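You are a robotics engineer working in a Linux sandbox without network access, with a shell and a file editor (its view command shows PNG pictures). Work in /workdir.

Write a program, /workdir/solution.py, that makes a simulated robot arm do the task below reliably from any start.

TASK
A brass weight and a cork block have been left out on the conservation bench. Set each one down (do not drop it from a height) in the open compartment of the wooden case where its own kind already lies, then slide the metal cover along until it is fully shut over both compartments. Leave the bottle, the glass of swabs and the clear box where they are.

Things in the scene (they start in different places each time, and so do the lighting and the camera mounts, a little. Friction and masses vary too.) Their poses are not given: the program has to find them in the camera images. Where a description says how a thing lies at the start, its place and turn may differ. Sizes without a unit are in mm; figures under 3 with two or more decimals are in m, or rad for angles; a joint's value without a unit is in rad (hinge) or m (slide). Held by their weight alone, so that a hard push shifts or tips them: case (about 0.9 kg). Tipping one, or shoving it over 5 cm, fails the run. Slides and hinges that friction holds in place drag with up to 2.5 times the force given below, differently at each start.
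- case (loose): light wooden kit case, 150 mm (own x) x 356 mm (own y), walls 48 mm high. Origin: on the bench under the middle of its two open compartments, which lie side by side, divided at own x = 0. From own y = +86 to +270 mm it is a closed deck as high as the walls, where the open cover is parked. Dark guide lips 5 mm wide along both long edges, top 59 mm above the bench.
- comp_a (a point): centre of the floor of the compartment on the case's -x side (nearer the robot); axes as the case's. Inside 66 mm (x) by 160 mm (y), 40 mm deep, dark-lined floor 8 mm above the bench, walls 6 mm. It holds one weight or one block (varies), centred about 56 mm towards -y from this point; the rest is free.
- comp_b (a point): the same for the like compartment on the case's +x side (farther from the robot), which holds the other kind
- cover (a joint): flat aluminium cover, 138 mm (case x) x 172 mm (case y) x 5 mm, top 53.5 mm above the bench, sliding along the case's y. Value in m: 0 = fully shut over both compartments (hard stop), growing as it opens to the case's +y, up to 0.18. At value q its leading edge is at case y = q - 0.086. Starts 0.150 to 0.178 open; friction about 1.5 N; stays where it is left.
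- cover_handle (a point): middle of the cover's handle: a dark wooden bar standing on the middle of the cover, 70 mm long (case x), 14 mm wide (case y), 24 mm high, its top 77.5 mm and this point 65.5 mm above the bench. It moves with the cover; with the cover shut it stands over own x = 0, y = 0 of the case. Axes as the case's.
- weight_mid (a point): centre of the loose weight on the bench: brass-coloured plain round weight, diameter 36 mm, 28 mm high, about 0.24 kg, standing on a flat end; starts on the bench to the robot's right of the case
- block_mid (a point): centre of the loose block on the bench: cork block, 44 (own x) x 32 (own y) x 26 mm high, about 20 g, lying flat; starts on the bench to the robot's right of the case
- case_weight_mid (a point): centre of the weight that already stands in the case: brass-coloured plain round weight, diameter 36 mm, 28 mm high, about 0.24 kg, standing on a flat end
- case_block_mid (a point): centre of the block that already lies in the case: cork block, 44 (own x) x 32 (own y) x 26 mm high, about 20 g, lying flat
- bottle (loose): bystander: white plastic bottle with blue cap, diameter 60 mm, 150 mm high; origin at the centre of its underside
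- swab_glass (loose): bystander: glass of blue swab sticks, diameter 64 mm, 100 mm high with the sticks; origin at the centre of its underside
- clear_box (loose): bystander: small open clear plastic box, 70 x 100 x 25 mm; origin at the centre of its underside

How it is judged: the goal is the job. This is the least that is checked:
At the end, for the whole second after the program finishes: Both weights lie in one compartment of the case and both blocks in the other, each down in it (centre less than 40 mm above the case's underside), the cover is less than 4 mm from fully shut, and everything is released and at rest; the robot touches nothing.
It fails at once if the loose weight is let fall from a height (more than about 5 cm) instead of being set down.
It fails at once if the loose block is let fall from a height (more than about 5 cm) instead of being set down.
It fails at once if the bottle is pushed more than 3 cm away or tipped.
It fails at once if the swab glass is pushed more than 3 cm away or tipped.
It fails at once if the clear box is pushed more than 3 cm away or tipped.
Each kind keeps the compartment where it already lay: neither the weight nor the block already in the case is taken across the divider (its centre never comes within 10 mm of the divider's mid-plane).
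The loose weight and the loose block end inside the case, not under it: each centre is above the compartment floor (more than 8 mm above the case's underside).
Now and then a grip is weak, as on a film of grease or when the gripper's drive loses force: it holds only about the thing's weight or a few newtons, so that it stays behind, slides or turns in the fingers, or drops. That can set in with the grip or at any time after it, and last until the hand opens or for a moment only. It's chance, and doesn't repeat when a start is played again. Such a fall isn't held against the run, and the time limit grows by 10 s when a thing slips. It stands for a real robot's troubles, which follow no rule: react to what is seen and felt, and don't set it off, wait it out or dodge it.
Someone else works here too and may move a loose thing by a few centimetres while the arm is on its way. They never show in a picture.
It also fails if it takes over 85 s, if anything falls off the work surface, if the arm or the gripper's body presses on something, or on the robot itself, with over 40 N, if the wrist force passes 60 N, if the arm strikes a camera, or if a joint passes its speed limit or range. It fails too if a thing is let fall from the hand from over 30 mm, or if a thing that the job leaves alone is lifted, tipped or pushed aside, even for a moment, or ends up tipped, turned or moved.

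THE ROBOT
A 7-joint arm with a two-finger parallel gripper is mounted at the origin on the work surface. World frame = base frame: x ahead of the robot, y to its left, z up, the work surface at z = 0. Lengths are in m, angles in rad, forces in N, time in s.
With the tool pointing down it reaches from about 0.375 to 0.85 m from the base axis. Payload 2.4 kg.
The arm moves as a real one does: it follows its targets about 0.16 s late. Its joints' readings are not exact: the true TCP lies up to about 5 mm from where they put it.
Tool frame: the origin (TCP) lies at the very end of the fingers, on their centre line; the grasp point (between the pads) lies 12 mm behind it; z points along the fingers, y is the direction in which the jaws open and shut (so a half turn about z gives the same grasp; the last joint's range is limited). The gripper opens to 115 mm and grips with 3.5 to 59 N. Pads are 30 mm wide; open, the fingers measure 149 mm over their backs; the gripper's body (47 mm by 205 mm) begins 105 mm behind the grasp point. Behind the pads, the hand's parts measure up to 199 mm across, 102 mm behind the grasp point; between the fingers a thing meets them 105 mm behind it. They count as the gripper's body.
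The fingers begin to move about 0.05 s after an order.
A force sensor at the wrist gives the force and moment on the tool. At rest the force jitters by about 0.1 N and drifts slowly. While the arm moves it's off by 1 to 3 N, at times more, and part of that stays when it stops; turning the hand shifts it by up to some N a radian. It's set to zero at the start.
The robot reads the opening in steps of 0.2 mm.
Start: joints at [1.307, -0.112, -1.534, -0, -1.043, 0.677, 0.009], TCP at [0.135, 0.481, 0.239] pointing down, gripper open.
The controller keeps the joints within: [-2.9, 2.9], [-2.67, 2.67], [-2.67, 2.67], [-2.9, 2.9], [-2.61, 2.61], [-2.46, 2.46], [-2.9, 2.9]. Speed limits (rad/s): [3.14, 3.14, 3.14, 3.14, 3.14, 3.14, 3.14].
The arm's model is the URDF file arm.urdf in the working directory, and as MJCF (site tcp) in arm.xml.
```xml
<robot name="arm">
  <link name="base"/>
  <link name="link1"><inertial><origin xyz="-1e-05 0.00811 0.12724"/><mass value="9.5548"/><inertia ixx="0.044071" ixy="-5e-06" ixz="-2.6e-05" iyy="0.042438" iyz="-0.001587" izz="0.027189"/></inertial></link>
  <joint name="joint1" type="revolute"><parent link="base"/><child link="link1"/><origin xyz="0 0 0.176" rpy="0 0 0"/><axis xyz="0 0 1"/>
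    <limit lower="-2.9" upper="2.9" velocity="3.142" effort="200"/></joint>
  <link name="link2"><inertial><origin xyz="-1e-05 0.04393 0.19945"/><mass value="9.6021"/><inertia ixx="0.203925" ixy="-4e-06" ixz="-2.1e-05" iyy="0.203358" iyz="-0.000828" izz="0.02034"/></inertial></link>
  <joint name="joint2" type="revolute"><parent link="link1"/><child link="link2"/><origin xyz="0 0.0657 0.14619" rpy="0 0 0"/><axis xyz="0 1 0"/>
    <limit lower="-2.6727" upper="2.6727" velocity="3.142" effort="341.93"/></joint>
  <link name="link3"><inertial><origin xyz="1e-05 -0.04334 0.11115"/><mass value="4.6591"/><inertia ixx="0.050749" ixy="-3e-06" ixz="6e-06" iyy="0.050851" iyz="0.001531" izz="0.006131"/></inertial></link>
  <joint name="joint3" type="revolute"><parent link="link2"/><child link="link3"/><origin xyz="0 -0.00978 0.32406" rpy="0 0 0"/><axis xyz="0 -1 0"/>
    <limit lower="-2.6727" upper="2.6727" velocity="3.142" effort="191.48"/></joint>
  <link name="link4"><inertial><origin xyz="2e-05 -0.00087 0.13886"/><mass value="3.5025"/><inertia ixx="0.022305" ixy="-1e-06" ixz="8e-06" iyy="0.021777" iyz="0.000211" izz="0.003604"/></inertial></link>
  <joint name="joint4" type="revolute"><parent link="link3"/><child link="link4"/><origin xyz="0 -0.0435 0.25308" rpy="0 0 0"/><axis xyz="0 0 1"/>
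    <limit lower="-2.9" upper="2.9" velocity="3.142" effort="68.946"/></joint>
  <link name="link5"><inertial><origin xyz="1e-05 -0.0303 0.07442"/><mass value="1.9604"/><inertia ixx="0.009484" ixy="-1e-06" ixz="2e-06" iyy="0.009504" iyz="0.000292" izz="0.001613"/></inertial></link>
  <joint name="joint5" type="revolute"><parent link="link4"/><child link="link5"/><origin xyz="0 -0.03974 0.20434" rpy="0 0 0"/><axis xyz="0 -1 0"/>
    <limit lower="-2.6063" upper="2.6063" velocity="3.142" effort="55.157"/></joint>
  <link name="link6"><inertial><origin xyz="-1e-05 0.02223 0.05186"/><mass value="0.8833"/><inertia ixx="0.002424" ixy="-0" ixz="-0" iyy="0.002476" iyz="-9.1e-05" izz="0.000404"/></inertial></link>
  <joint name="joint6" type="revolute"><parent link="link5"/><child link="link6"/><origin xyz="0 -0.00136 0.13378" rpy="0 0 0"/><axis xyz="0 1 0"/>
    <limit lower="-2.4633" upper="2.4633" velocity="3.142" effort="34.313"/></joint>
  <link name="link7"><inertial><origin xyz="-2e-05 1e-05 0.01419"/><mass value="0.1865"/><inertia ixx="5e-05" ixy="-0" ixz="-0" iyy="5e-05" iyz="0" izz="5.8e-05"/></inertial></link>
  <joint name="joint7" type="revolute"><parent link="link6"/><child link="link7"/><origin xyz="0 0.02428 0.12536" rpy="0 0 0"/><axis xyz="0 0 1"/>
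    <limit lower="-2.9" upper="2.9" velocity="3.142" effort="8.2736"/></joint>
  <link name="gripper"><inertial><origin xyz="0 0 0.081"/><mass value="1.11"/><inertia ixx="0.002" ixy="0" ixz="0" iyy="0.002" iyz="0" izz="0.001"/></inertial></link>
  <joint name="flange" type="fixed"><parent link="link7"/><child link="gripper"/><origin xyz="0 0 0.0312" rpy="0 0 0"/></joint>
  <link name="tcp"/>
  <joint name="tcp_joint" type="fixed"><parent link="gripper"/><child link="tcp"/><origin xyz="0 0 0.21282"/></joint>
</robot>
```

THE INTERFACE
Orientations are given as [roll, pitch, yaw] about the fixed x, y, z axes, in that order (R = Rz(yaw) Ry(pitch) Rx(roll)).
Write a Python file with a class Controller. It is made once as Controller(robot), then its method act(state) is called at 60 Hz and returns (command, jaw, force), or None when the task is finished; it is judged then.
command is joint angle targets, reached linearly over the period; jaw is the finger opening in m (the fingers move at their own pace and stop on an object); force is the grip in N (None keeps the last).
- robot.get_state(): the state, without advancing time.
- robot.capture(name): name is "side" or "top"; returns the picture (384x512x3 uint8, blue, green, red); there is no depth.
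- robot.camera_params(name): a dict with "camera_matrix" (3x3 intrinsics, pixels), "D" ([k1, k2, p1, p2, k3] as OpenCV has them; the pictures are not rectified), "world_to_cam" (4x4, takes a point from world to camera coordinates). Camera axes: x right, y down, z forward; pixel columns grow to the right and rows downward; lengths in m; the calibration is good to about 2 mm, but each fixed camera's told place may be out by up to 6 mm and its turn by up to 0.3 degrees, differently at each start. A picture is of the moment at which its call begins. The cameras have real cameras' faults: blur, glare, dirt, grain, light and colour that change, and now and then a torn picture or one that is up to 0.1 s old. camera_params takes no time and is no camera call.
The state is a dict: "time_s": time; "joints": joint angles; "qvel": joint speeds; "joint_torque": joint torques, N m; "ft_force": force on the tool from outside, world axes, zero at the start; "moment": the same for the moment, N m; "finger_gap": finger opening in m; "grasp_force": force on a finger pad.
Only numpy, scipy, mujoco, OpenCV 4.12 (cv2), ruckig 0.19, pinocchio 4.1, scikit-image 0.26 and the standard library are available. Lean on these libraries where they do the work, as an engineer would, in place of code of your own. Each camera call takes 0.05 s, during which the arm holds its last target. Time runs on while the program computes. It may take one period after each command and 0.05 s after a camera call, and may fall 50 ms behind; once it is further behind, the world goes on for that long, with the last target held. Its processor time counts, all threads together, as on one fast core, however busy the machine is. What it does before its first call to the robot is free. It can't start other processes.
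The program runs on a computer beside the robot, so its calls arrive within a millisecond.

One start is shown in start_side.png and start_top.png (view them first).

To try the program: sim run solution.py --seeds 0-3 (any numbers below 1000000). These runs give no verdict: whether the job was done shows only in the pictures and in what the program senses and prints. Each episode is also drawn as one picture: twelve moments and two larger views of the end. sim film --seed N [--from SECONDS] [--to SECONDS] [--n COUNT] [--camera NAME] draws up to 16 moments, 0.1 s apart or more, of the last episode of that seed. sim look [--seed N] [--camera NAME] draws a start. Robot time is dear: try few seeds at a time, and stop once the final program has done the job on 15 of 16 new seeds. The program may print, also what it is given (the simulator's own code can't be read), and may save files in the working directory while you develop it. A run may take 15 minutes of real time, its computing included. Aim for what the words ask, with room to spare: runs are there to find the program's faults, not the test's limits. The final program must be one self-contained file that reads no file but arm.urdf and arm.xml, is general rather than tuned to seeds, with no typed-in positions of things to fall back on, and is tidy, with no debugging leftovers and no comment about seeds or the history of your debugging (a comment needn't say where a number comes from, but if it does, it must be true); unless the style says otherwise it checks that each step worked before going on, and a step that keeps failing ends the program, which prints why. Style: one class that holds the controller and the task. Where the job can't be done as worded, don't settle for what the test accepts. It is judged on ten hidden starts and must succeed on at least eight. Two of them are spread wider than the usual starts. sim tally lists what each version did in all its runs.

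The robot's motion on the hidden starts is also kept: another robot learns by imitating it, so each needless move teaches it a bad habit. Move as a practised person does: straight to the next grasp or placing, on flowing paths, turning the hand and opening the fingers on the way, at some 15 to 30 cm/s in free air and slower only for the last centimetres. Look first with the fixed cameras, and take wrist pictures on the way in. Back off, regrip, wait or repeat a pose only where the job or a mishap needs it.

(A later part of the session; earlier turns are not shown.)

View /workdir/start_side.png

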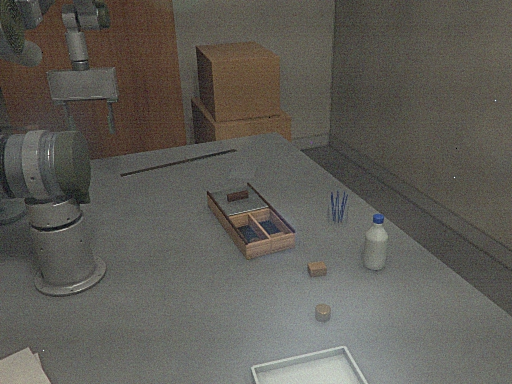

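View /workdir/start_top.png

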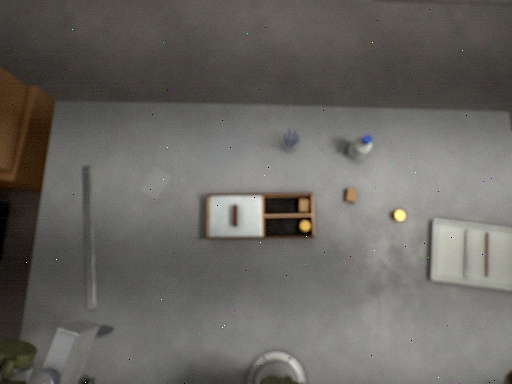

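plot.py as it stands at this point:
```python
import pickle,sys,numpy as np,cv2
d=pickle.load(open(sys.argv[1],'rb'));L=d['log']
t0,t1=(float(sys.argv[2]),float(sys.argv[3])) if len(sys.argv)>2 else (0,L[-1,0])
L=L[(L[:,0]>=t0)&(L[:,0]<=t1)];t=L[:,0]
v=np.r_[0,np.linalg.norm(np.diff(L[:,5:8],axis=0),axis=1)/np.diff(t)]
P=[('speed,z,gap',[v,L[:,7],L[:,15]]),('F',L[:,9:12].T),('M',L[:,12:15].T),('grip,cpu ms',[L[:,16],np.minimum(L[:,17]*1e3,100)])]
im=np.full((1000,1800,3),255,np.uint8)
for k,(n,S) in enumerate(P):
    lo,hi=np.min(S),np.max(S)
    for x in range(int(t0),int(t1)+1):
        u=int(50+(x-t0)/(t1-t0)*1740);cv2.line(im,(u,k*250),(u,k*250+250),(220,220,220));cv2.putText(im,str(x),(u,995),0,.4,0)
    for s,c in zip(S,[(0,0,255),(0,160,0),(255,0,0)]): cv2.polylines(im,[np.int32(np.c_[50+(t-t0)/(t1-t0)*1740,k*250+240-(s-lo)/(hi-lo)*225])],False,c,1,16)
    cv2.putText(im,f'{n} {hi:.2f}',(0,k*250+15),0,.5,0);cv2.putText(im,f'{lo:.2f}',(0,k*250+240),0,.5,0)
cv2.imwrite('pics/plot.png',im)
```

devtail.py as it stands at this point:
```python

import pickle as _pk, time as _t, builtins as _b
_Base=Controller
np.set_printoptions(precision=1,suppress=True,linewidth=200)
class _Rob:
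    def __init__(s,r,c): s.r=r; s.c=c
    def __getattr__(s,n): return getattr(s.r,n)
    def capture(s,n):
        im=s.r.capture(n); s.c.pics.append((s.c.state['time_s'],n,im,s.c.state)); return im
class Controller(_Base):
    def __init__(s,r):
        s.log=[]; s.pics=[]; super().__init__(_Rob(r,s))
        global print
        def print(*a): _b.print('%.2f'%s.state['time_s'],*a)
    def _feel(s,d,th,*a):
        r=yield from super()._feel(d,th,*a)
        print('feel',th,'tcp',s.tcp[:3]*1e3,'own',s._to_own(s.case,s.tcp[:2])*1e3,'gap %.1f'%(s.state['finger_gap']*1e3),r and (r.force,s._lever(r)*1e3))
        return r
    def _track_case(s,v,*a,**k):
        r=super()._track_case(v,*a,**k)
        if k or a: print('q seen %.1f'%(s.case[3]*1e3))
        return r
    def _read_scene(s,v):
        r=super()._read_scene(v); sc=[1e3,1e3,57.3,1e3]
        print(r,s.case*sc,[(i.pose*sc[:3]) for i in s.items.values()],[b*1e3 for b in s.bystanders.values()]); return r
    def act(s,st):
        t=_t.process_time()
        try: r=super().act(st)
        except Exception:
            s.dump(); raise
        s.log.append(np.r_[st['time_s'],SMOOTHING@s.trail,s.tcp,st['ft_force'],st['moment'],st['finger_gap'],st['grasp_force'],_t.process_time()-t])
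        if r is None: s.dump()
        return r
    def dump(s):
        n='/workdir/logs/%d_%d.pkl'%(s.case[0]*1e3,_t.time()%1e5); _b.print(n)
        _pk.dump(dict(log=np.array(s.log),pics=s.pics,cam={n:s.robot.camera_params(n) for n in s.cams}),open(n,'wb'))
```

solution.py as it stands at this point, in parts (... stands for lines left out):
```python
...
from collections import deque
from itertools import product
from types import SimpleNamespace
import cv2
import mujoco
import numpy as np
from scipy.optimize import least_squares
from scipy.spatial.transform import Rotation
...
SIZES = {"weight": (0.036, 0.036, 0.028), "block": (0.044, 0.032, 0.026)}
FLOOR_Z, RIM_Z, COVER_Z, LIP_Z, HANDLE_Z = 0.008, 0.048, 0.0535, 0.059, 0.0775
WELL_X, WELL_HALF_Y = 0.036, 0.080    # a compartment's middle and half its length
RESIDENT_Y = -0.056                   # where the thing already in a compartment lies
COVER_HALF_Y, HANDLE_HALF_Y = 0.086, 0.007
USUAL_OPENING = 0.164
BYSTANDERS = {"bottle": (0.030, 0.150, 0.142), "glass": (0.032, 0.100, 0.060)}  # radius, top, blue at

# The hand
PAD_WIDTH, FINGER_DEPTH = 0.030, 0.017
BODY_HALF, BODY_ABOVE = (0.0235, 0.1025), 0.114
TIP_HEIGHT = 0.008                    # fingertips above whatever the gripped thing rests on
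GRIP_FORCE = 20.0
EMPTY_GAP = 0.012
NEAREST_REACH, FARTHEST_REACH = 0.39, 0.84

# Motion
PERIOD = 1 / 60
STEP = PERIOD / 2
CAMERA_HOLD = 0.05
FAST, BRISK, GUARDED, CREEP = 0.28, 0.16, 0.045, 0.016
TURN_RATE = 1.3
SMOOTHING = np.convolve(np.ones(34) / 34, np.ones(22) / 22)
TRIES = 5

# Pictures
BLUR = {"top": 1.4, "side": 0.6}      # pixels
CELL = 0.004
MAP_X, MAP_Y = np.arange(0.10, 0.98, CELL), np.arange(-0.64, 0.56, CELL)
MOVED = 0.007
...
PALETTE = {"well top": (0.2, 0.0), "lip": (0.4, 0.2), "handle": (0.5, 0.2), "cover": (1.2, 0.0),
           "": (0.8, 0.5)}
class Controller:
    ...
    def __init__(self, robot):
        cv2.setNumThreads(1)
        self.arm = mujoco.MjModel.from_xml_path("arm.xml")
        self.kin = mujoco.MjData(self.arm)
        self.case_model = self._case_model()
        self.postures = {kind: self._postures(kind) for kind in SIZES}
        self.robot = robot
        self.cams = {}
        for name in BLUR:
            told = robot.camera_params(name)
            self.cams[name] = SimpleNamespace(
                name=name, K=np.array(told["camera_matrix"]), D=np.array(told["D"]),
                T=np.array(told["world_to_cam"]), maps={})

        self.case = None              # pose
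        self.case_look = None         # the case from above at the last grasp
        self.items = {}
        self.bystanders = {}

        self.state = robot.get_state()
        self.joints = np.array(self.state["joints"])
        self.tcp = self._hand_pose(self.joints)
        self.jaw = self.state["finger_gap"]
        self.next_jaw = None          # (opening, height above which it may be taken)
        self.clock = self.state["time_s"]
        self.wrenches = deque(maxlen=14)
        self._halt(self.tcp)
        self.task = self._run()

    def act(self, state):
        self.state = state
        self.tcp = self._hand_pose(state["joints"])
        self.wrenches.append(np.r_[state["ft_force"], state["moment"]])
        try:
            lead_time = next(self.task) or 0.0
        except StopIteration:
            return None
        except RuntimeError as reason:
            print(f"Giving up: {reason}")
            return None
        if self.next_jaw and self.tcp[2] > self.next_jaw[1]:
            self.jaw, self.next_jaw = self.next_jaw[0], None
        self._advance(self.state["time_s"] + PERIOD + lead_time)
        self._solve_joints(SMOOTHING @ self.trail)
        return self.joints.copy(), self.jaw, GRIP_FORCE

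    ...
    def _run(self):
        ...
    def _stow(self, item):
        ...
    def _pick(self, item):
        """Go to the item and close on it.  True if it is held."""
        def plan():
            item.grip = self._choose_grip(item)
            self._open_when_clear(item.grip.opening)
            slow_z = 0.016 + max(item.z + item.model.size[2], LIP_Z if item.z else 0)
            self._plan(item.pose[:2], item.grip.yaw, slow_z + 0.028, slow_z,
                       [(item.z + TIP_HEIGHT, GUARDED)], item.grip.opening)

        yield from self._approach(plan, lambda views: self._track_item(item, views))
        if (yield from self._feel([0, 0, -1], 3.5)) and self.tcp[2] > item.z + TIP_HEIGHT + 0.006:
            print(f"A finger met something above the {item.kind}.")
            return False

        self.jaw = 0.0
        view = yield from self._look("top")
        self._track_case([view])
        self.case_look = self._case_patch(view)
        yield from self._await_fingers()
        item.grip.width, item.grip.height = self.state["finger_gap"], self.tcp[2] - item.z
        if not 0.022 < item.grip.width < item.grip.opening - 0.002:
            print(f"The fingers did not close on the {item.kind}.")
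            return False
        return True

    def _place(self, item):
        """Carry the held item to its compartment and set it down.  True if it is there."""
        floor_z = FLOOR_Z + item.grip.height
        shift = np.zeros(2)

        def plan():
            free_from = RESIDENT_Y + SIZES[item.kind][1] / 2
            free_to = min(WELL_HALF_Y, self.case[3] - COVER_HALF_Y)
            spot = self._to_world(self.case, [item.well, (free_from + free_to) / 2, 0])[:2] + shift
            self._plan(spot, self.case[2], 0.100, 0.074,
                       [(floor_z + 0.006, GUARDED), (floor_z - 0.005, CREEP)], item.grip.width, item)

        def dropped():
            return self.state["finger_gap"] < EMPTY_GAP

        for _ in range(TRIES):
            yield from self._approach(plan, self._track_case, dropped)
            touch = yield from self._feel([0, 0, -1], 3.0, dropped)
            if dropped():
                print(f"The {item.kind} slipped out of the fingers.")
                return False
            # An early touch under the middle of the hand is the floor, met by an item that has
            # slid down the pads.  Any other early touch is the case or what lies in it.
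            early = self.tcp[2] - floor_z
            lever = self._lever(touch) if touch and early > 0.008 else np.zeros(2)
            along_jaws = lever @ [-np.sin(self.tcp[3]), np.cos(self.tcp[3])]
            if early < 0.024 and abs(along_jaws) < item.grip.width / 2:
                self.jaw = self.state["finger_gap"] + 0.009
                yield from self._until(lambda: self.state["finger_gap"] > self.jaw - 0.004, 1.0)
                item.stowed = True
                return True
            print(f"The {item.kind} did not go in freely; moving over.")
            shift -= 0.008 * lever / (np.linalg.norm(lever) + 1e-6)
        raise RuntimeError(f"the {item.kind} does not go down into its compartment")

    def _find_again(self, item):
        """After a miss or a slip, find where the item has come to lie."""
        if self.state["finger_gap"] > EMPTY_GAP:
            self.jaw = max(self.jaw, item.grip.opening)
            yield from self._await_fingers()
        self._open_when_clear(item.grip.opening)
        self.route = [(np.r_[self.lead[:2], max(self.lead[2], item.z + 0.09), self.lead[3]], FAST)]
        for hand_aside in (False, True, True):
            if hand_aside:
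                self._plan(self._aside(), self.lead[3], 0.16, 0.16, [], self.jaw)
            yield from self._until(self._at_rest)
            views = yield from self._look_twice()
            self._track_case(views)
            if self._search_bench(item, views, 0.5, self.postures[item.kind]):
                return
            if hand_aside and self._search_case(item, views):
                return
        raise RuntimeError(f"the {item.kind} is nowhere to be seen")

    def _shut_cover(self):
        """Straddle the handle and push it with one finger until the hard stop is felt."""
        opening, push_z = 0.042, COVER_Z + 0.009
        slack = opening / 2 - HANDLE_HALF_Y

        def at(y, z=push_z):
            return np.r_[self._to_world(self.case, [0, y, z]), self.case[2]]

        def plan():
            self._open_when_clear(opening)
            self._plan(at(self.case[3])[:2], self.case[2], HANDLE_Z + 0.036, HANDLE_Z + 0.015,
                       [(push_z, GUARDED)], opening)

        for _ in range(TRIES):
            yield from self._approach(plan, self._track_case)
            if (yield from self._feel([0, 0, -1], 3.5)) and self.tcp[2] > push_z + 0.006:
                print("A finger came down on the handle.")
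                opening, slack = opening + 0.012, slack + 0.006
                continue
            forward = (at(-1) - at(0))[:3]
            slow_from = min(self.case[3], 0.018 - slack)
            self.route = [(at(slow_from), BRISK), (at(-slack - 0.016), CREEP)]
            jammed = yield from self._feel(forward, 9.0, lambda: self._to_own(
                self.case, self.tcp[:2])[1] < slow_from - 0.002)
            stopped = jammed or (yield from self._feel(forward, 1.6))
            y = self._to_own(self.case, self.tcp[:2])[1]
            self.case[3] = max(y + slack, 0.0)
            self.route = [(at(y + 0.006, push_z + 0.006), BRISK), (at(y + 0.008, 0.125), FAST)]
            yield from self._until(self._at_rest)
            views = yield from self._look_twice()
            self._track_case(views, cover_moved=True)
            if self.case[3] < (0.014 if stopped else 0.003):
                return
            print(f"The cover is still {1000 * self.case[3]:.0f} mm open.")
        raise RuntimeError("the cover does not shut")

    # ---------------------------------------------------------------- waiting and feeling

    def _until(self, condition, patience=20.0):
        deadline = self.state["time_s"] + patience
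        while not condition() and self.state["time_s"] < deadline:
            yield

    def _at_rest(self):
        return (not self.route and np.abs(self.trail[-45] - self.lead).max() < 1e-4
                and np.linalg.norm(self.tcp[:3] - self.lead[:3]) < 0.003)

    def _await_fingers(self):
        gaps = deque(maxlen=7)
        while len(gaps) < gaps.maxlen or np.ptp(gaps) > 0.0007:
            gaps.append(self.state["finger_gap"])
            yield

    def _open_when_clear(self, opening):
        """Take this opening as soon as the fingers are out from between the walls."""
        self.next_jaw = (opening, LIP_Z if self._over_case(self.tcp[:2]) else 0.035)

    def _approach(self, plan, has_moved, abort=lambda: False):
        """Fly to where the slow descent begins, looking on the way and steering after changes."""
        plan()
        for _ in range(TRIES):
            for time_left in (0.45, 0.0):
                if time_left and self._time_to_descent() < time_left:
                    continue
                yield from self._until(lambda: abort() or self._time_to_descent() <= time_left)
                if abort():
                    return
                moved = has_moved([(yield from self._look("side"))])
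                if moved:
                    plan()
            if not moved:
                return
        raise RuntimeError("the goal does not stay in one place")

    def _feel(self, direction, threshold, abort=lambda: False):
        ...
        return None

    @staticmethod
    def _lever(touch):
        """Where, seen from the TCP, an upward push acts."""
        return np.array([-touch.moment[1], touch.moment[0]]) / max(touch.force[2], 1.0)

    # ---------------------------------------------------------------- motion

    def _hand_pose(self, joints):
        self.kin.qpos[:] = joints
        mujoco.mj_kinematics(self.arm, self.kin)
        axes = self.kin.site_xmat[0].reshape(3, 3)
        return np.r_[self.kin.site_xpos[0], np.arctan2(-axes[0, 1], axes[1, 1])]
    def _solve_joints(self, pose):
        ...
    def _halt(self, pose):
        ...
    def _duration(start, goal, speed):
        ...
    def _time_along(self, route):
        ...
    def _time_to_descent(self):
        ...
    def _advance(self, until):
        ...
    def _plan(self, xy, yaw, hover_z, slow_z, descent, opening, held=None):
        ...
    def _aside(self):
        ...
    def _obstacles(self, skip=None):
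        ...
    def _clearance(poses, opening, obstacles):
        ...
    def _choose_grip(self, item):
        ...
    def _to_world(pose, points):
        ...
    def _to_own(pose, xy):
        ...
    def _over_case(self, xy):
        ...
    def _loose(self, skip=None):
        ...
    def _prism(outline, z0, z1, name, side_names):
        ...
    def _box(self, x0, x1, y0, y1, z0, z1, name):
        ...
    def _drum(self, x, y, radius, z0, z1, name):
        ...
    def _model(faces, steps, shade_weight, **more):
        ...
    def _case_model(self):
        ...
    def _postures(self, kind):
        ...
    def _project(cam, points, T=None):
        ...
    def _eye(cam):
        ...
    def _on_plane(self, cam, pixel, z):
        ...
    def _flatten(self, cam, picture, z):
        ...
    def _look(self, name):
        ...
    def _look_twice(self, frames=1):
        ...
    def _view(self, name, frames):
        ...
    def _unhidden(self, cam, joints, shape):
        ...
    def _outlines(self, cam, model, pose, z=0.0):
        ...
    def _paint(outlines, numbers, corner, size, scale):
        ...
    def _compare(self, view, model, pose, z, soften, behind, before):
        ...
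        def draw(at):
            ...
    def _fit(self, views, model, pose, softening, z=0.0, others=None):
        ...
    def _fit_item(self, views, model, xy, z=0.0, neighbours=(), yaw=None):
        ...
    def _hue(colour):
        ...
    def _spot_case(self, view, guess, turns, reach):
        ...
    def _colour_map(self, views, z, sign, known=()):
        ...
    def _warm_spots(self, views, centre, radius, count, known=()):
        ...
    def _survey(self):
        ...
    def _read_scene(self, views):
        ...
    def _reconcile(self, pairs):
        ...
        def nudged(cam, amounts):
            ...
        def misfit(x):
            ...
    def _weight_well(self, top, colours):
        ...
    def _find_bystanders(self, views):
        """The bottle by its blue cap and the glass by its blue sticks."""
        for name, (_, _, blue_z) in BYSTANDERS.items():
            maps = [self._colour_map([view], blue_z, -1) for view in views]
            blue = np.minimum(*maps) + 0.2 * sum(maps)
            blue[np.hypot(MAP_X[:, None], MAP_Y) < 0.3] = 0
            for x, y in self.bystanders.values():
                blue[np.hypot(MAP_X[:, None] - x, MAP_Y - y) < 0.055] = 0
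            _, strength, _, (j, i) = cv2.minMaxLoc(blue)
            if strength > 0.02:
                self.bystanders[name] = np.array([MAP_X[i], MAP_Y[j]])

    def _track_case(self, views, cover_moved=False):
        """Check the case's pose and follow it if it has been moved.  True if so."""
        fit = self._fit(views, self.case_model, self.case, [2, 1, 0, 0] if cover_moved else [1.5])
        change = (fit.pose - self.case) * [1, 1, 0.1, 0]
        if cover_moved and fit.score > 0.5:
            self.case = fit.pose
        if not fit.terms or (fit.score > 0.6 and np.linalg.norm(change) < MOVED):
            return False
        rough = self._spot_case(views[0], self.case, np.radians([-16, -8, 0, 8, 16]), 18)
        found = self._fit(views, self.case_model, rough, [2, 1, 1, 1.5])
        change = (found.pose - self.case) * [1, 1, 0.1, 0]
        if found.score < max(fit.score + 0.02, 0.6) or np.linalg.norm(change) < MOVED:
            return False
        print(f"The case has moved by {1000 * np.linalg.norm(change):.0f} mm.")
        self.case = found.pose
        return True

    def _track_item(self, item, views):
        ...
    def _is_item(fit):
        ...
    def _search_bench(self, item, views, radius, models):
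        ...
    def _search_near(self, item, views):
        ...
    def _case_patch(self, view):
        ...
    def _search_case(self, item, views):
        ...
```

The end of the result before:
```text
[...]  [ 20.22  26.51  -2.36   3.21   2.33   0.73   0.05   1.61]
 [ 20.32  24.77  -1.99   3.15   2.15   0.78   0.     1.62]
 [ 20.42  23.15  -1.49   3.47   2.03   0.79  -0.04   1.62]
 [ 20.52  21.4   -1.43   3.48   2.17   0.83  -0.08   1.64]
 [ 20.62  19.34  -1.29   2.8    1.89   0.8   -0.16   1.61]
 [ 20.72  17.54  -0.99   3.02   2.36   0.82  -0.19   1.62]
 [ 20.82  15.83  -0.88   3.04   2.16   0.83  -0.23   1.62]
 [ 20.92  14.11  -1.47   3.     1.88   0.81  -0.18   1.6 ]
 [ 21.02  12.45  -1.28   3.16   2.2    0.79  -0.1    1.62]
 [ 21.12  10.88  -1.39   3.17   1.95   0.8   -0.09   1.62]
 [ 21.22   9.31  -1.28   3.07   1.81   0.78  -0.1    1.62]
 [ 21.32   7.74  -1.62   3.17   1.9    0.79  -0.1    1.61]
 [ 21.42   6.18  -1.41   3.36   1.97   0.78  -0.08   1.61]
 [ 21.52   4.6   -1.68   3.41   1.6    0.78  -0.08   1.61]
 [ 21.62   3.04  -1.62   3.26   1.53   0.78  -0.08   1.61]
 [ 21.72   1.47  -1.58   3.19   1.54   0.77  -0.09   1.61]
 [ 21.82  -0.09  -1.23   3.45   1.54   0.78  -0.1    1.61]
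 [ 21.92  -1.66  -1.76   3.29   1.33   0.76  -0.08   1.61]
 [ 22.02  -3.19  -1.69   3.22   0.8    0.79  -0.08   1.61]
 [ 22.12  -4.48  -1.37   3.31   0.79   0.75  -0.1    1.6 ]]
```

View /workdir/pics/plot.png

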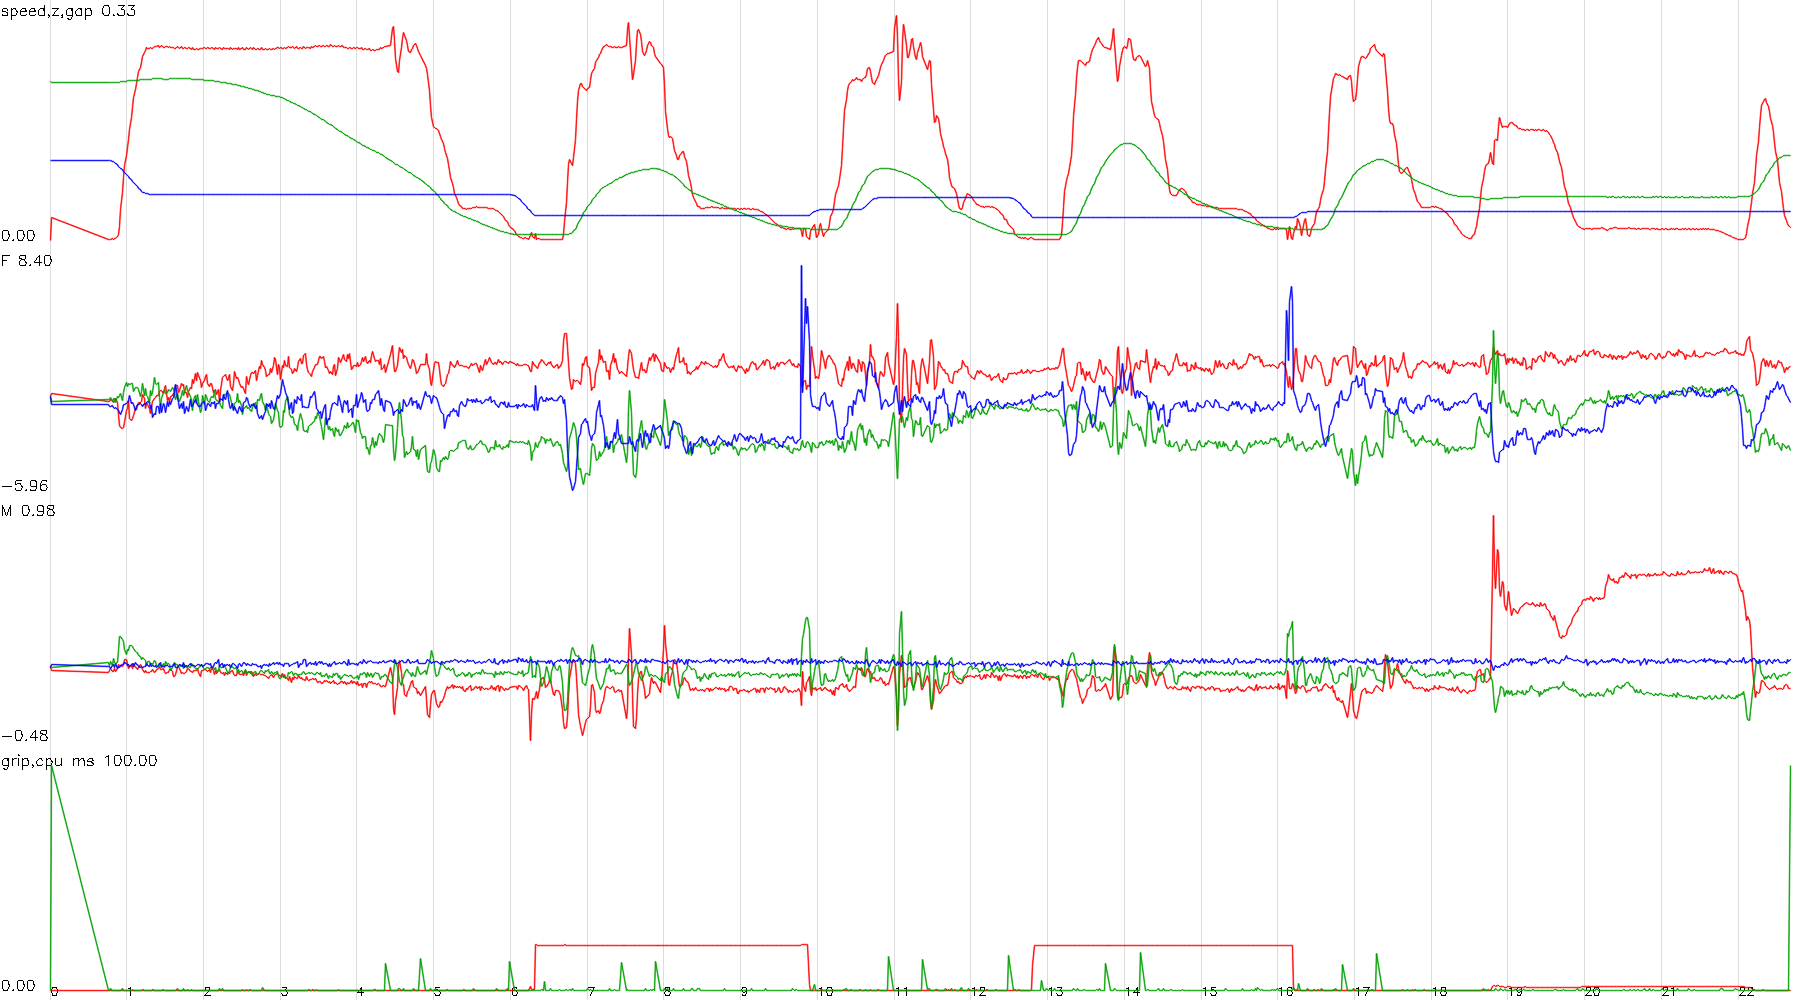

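```bash
cd /workdir; sim film --seed 1 --from 18.7 --to 22.3 --n 12 --camera side; python3 plot.py logs/646_17915.pkl 18 23
```

View /workdir/pics/film_27_1.png

View /workdir/pics/plot.png

```text
picture: /workdir/pics/part_0_1.png
```

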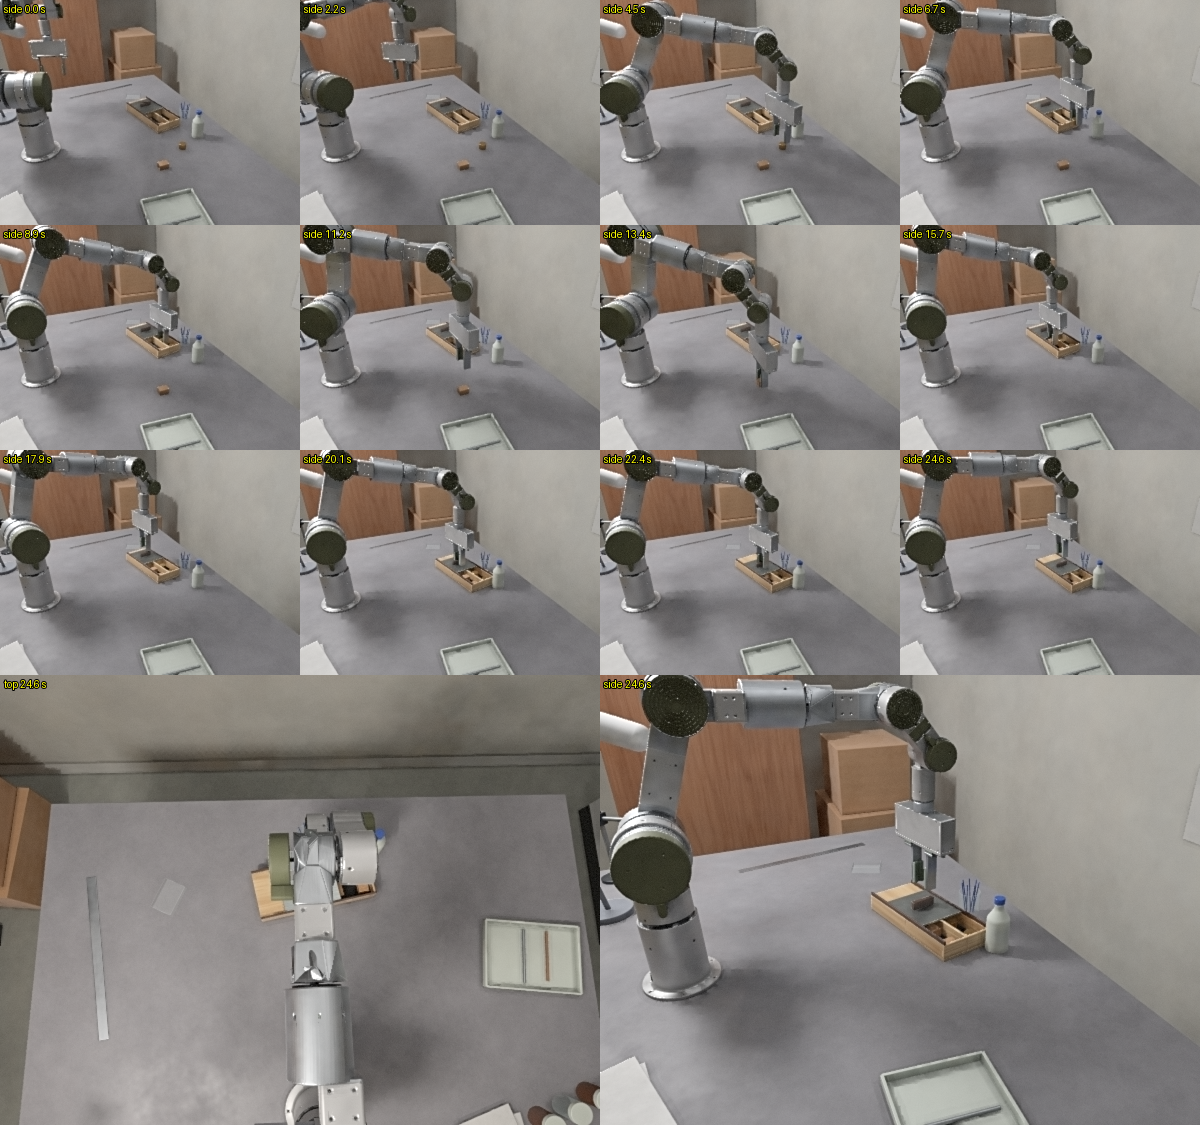

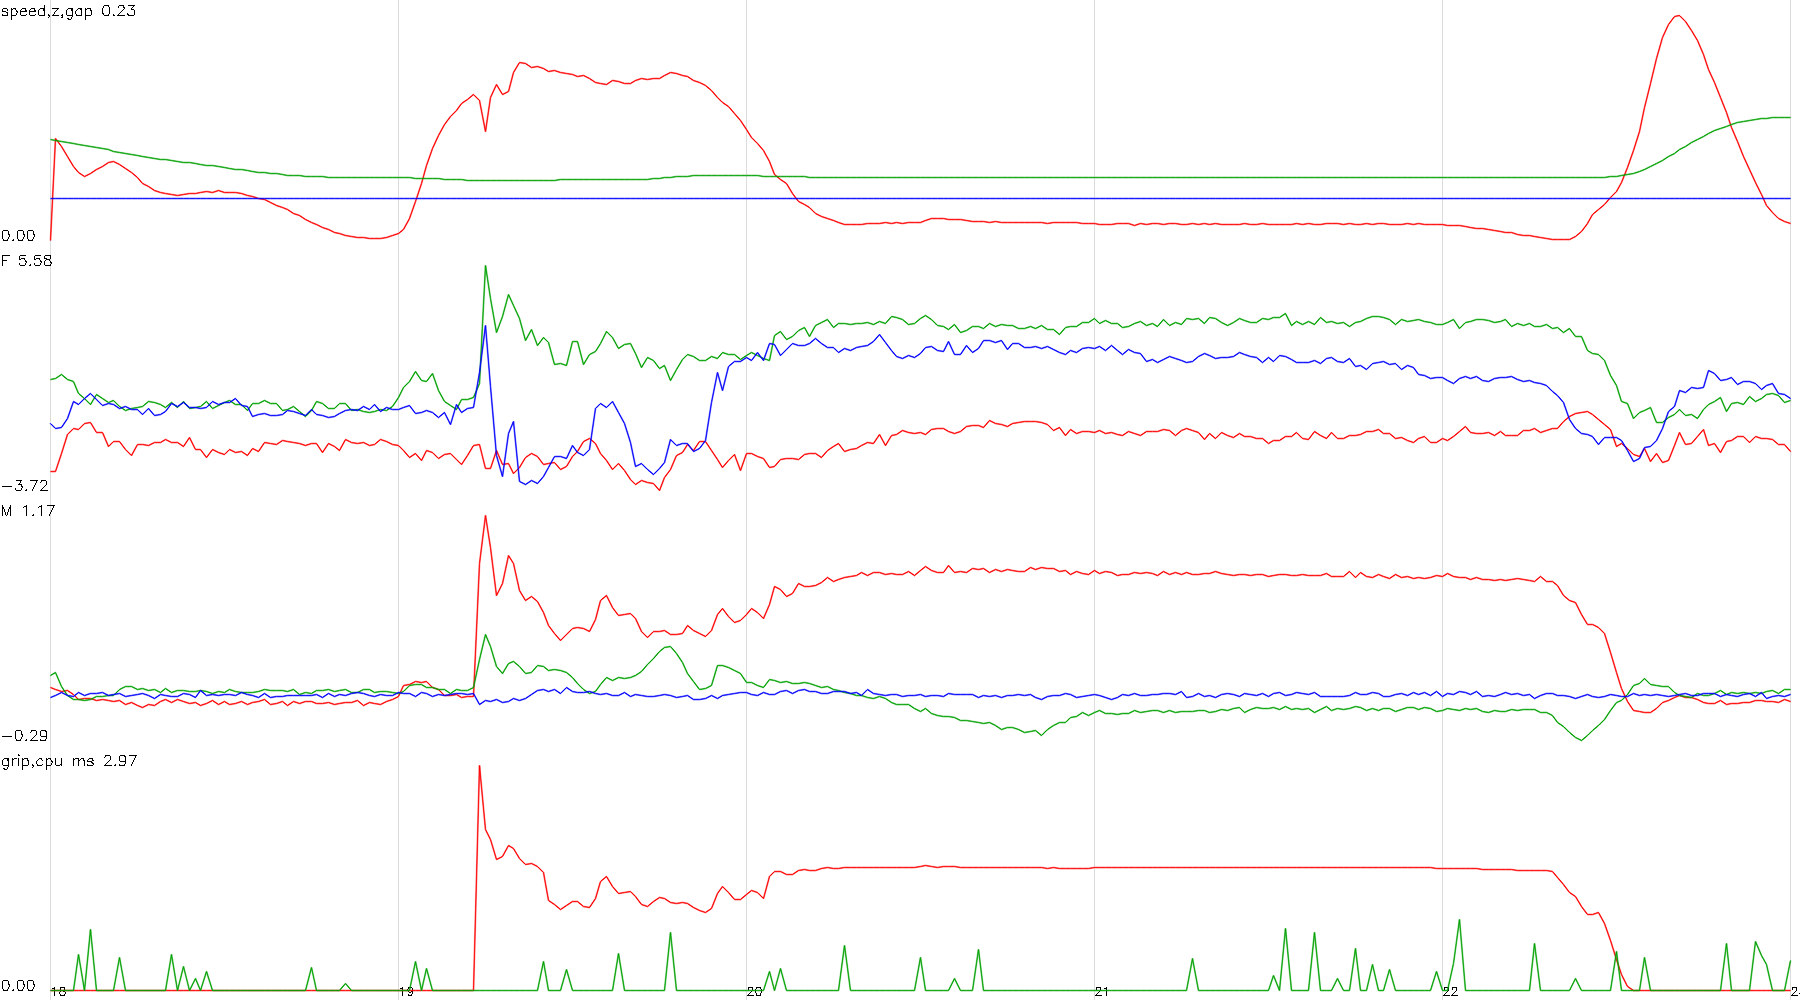

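```bash
cd /workdir; cat > ed.py <<'E'
class Ed:
    def __init__(s): s.s=open('solution.py').read()
    def rep(s,a,b):
        assert s.s.count(a)==1,(s.s.count(a),a)
        s.s=s.s.replace(a,b)
    def span(s,a,b,new):
        i=s.s.index(a); j=s.s.index(b,i); s.s=s.s[:i]+new+s.s[j:]
    def save(s):
        open('solution.py','w').write(s.s); open('dev.py','w').write(s.s+open('devtail.py').read())
E
sed -i '/def _track_case/,/return r/c\    def _see_cover(s,v):\n        r=super()._see_cover(v); print("cover seen",r,s.case*[1e3,1e3,57.3,1e3]); return r' devtail.py
sed -i 's/r=yield from super()._feel(d,th,\*a)/r=yield from super()._feel(d,th,*a,**k)/; s/def _feel(s,d,th,\*a)/def _feel(s,d,th,*a,**k)/; s/r and (r.force,s._lever(r)\*1e3)/r is not None and r[:3]/' devtail.py
python3 - <<'E'
from ed import Ed
e=Ed()
e.span("    def _shut_cover(self):","    # ---------------------------------------------------------------- waiting",'''    def _shut_cover(self):
        """Slide the cover to its hard stop with the fingertips, one on each side of the handle.

        The cover can drag harder than the case holds on the bench, so the hand leans on it.
        """
        def at(y, z):
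            return np.r_[self._to_world(self.case, [0, y, z]), self.case[2]]

        def plan():
            self._open_when_clear(STRADDLE)
            self._plan(at(self.case[3], 0)[:2], self.case[2], HANDLE_Z + 0.036, HANDLE_Z + 0.015,
                       [(COVER_Z + 0.006, GUARDED), (COVER_Z - 0.010, CREEP)], STRADDLE)

        for _ in range(TRIES):
            yield from self._approach(plan, self._track_case, LATE_LOOK)
            unloaded = yield from self._feel(DOWN, 3.0)
            stopped = False
            if unloaded is None or self.tcp[2] > COVER_Z + 0.012:
                print("The fingers did not come down on the cover.")
            else:
                stopped = yield from self._slide(at, unloaded[2])
            self.route = [(np.r_[self.lead[:2], 0.125, self.lead[3]], FAST)]
            yield from self._until(self._at_rest)
            if not self._see_cover((yield from self._look_twice())):
                self._plan(self._aside(), self.lead[3], 0.16, 0.16, [], self.jaw)
                yield from self._until(self._at_rest)
                if not self._see_cover((yield from self._look_twice(frames=3))):
                    raise RuntimeError("the cover is not to be seen")
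            if stopped and self.case[3] < 0.012:
                return
            print(f"The cover seems to be {1000 * self.case[3]:.0f} mm open.")
        raise RuntimeError("the cover does not shut")

    def _slide(self, at, unloaded_z):
        """Lean on the cover and take it along the case.  True if it came up against a stop."""
        def leaning():
            return self.state["ft_force"][2] - unloaded_z

        def opening():
            return self._to_own(self.case, self.tcp[:2])[1]

        z, forward = self.lead[2], (at(-1, 0) - at(0, 0))[:3]
        self.lean = unloaded_z + LEAN
        stop = None
        for _ in range(TRIES):
            yield from self._until(lambda: leaning() > 0.6 * LEAN, 2.0)
            slow_from = min(opening(), 0.006)
            self.route = [(at(slow_from, z), SLIDING), (at(-0.030, z), CREEP)]
            stop = yield from self._feel(forward, 7.0, lambda: leaning() < 2 or opening() < slow_from + 0.002)
            if stop is None and leaning() >= 2:
                stop = yield from self._feel(forward, 2.2)
                break
            if stop is not None:
                break
            self.route = []
        self.lean = None
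        self._halt(np.r_[self.tcp[:2], self.lead[2] - self.sink, self.tcp[3]])
        self.sink = 0.0
        self.case[3] = max(opening(), 0.0)
        return stop is not None

''')
e.span("    def _approach(self","    # ---------------------------------------------------------------- motion",'''    def _approach(self, plan, has_moved, looks, abort=lambda: False):
        """Fly to where the slow descent begins, looking on the way and steering after changes."""
        plan()
        for _ in range(TRIES):
            for time_left in looks:
                if time_left and self._time_to_descent() < time_left:
                    continue
                yield from self._until(lambda: abort() or self._time_to_descent() <= time_left)
                if abort():
                    return
                moved = has_moved([(yield from self._look("side"))])
                if moved:
                    plan()
            if not moved:
                return
        raise RuntimeError("the goal does not stay in one place")

    def _feel(self, direction, threshold, abort=lambda: False):
        """Follow the route until it ends or the hand is pushed back against the direction.

        On a touch the hand stops, and the wrench from just before the touch is returned.
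        """
        deadline = self.state["time_s"] + self._time_along(self.route) + 1.5
        while not (abort() or self._at_rest() or self.state["time_s"] > deadline):
            before = np.array(self.wrenches)[:8].mean(axis=0)
            if (before - self.wrenches[-1])[:3] @ direction > threshold:
                self._halt(self.tcp if self.lean is None else np.r_[self.tcp[:2], self.lead[2:]])
                return before
            yield
        return None

    def _where_touched(self, before):
        """Where, seen from the TCP, the upward push of a touch that has just begun acts."""
        for _ in range(6):
            yield
        rise = max((wrench - before for wrench in self.wrenches), key=lambda wrench: wrench[2])
        moment = rise[3:] - np.cross([0, 0, -SENSOR_ABOVE], rise[:3])
        return np.array([-moment[1], moment[0]]) / max(rise[2], 1.0)

''')
e.rep("lambda views: self._track_item(item, views))","lambda views: self._track_item(item, views), TWO_LOOKS)")
e.rep("""        if (yield from self._feel([0, 0, -1], 3.5)) and self.tcp[2] > item.z + TIP_HEIGHT + 0.006:
""","""        touch = yield from self._feel(DOWN, 3.5)
        if touch is not None and self.tcp[2] > item.z + TIP_HEIGHT + 0.006:
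""")
e.rep("self._track_case, dropped)","self._track_case, LATE_LOOK, dropped)")
e.rep("self._feel([0, 0, -1], 3.0, dropped)","self._feel(DOWN, 3.0, dropped)")
e.rep("""            lever = self._lever(touch) if touch and early > 0.008 else np.zeros(2)
""","""            lever = (yield from self._where_touched(touch)) if early > 0.008 and touch is not None else np.zeros(2)
""")
e.rep("""        self._solve_joints(SMOOTHING @ self.trail)
""","""        if self.lean is not None:
            self.sink = np.clip(self.sink + LEAN_GAIN * PERIOD * (self.lean - state["ft_force"][2]), -0.01, 0.012)
        self._solve_joints(SMOOTHING @ self.trail - [0, 0, self.sink, 0])
""")
e.rep("""        self.clock = self""","""        self.lean = None              # upward force to be kept on the hand, if any
        self.sink = 0.0               # how far the target is lowered to get that force
        self.clock = self""")
e.rep("FAST, BRISK, GUARDED, CREEP = 0.28, 0.16, 0.045, 0.016","FAST, BRISK, SLIDING, GUARDED, CREEP = 0.28, 0.16, 0.10, 0.045, 0.016")
e.rep("TRIES = 5\n","""TWO_LOOKS, LATE_LOOK = (0.45, 0.0), (0.0,)    # time left to the slow descent at each look
LEAN, LEAN_GAIN = 18.0, 0.0006        # force on the cover while sliding it, and m/s per N of error
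DOWN = np.array([0, 0, -1])
TRIES = 5
""")
e.rep("EMPTY_GAP = 0.012\n","EMPTY_GAP, STRADDLE = 0.012, 0.044\nSENSOR_ABOVE = 0.244\n")
e.span("    def _track_case(self","        rough = self._spot_case(views[0]",'''    def _see_cover(self, views):
        """Measure the case's pose and the cover's opening afresh.  True if they were made out."""
        side = views[1]
        best = self._fit([side], self.case_model, self.case, [2, 1, 1, 1.5])
        if best.score < 0.75:
            for opening in (0.0, 0.04, 0.08, 0.12, 0.16):
                rough = self._spot_case(side, np.r_[self.case[:3], opening], [0], 18)
                fit = self._fit([side], self.case_model, rough, [2, 1, 1, 1.5])
                best = max(best, fit, key=lambda f: f.score)
        if best.score > 0.6:
            self.case = best.pose
        return best.score > 0.6

    def _track_case(self, views):
        """Check the case's pose and follow it if it has been moved.  True if so."""
        fit = self._fit(views, self.case_model, self.case, [1.5])
        change = (fit.pose - self.case) * [1, 1, 0.1, 0]
        if not fit.terms or (fit.score > 0.6 and np.linalg.norm(change) < MOVED):
            return False
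''')
e.rep("MAP_Y - y) < 0.055]","MAP_Y - y) < 0.08]")
e.rep("""        yield from self._await_fingers()
        item.grip.width""","""        yield from self._await_fingers(GRIP_FORCE / 2)
        item.grip.width""")
e.span("    def _await_fingers(self):","    def _open_when_clear",'''    def _await_fingers(self, enough_force=np.inf):
        gaps = deque(maxlen=9)
        while ((len(gaps) < gaps.maxlen or np.ptp(gaps) > 0.0007)
               and self.state["grasp_force"] < enough_force):
            gaps.append(self.state["finger_gap"])
            yield

''')
e.save()
E
sim run dev.py --seeds 0-1; python3 plot.py $(ls -t logs/646* | head -1) 16 23
```

View /workdir/pics/plot.png

```text
seed 0: ran (23.6 s, 0.5 s of it while the program computed)
  peaks (forces smoothed over 0.04 s; joint_speed as a share of its limit): {'wrist_N': 30.29, 'joint_speed': 0.45}
  printed:
    0.32 None [ 504.2 -135.2  -12.2  170. ] [array([ 392.7, -397. ,    0. ]), array([ 593.7, -330.5,   35.9])] [array([ 772., -240.]), array([784.,  84.])]
    6.00 feel 3.5 tcp [ 392.2 -397.     9.9] own [ -54.3 -279.5] gap 66.1 False
    9.70 feel 3.0 tcp [ 473.5 -107.1   16.1] own [-36.  21.] gap 35.5 [ 2.1 -3.2 -2.9]
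    12.35 feel 3.5 tcp [ 593.7 -330.7   10.2] own [ 128.6 -172.2] gap 62.0 False
    15.50 feel 3.0 tcp [ 543.3 -123.3   22.6] own [35.7 19.9] gap 31.7 [ 2.  -3.2 -0.8]
    17.97 feel 3.0 tcp [540.2  31.3  55.5] own [  0.1 170.3] gap 43.9 [ 1.8 -2.8 -0.5]
    20.58 feel 7.0 tcp [ 506.7 -127.6   55.4] own [0.8 7.9] gap 43.9 False
    21.27 feel 2.2 tcp [ 504.3 -138.3   55.4] own [ 0.8 -3. ] gap 43.9 [-1.3  1.1 16.4]
    22.25 cover seen True [ 503.5 -143.6  -12.2    1.4]
    22.25 Done: weight and block are in the case and the cover is shut.
    /workdir/logs/503_18066.pkl
seed 1: ran (24.51 s, 0.51 s of it while the program computed)
  peaks (forces smoothed over 0.04 s; joint_speed as a share of its limit): {'wrist_N': 29.54, 'joint_speed': 0.19}
  printed:
    0.32 None [646.3  23.7  11.3 157.2] [array([ 643.9, -245.3,    0. ]), array([ 495.9, -344.7,   -2.9])] [array([ 768., -184.]), array([796.,  32.])]
    5.38 feel 3.5 tcp [ 643.5 -245.4    9.9] own [ -55.5 -263.4] gap 66.1 False
    9.04 feel 3.0 tcp [678.4  47.1  16.3] own [36.1 16.6] gap 35.3 [-2.2 -0.3 -2.7]
    12.34 feel 3.5 tcp [ 495.4 -344.7    9.9] own [-220.2 -331.7] gap 62.0 False
    16.36 feel 3.0 tcp [608.1  32.2  16.3] own [-35.7  15.8] gap 31.8 [-2.1 -0.2 -0.6]
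    18.81 feel 3.0 tcp [615.8 177.6  55.7] own [  0.3 156.8] gap 43.9 [-1.8 -0.3 -0.5]
    21.38 feel 7.0 tcp [644.5  31.4  55.7] own [-0.3  7.9] gap 43.9 False
    22.07 feel 2.2 tcp [647.4  21.4  55.7] own [ 0.7 -2.6] gap 43.9 [-6.9  2.1 17.5]
    23.16 cover seen True [647.7  20.2  11.6  -2.1]
    23.16 Done: weight and block are in the case and the cover is shut.
    /workdir/logs/647_18064.pkl
seed 0 drawn, picture: /workdir/pics/film_29_0.png
seed 1 drawn, picture: /workdir/pics/film_29_1.png
2 run
```

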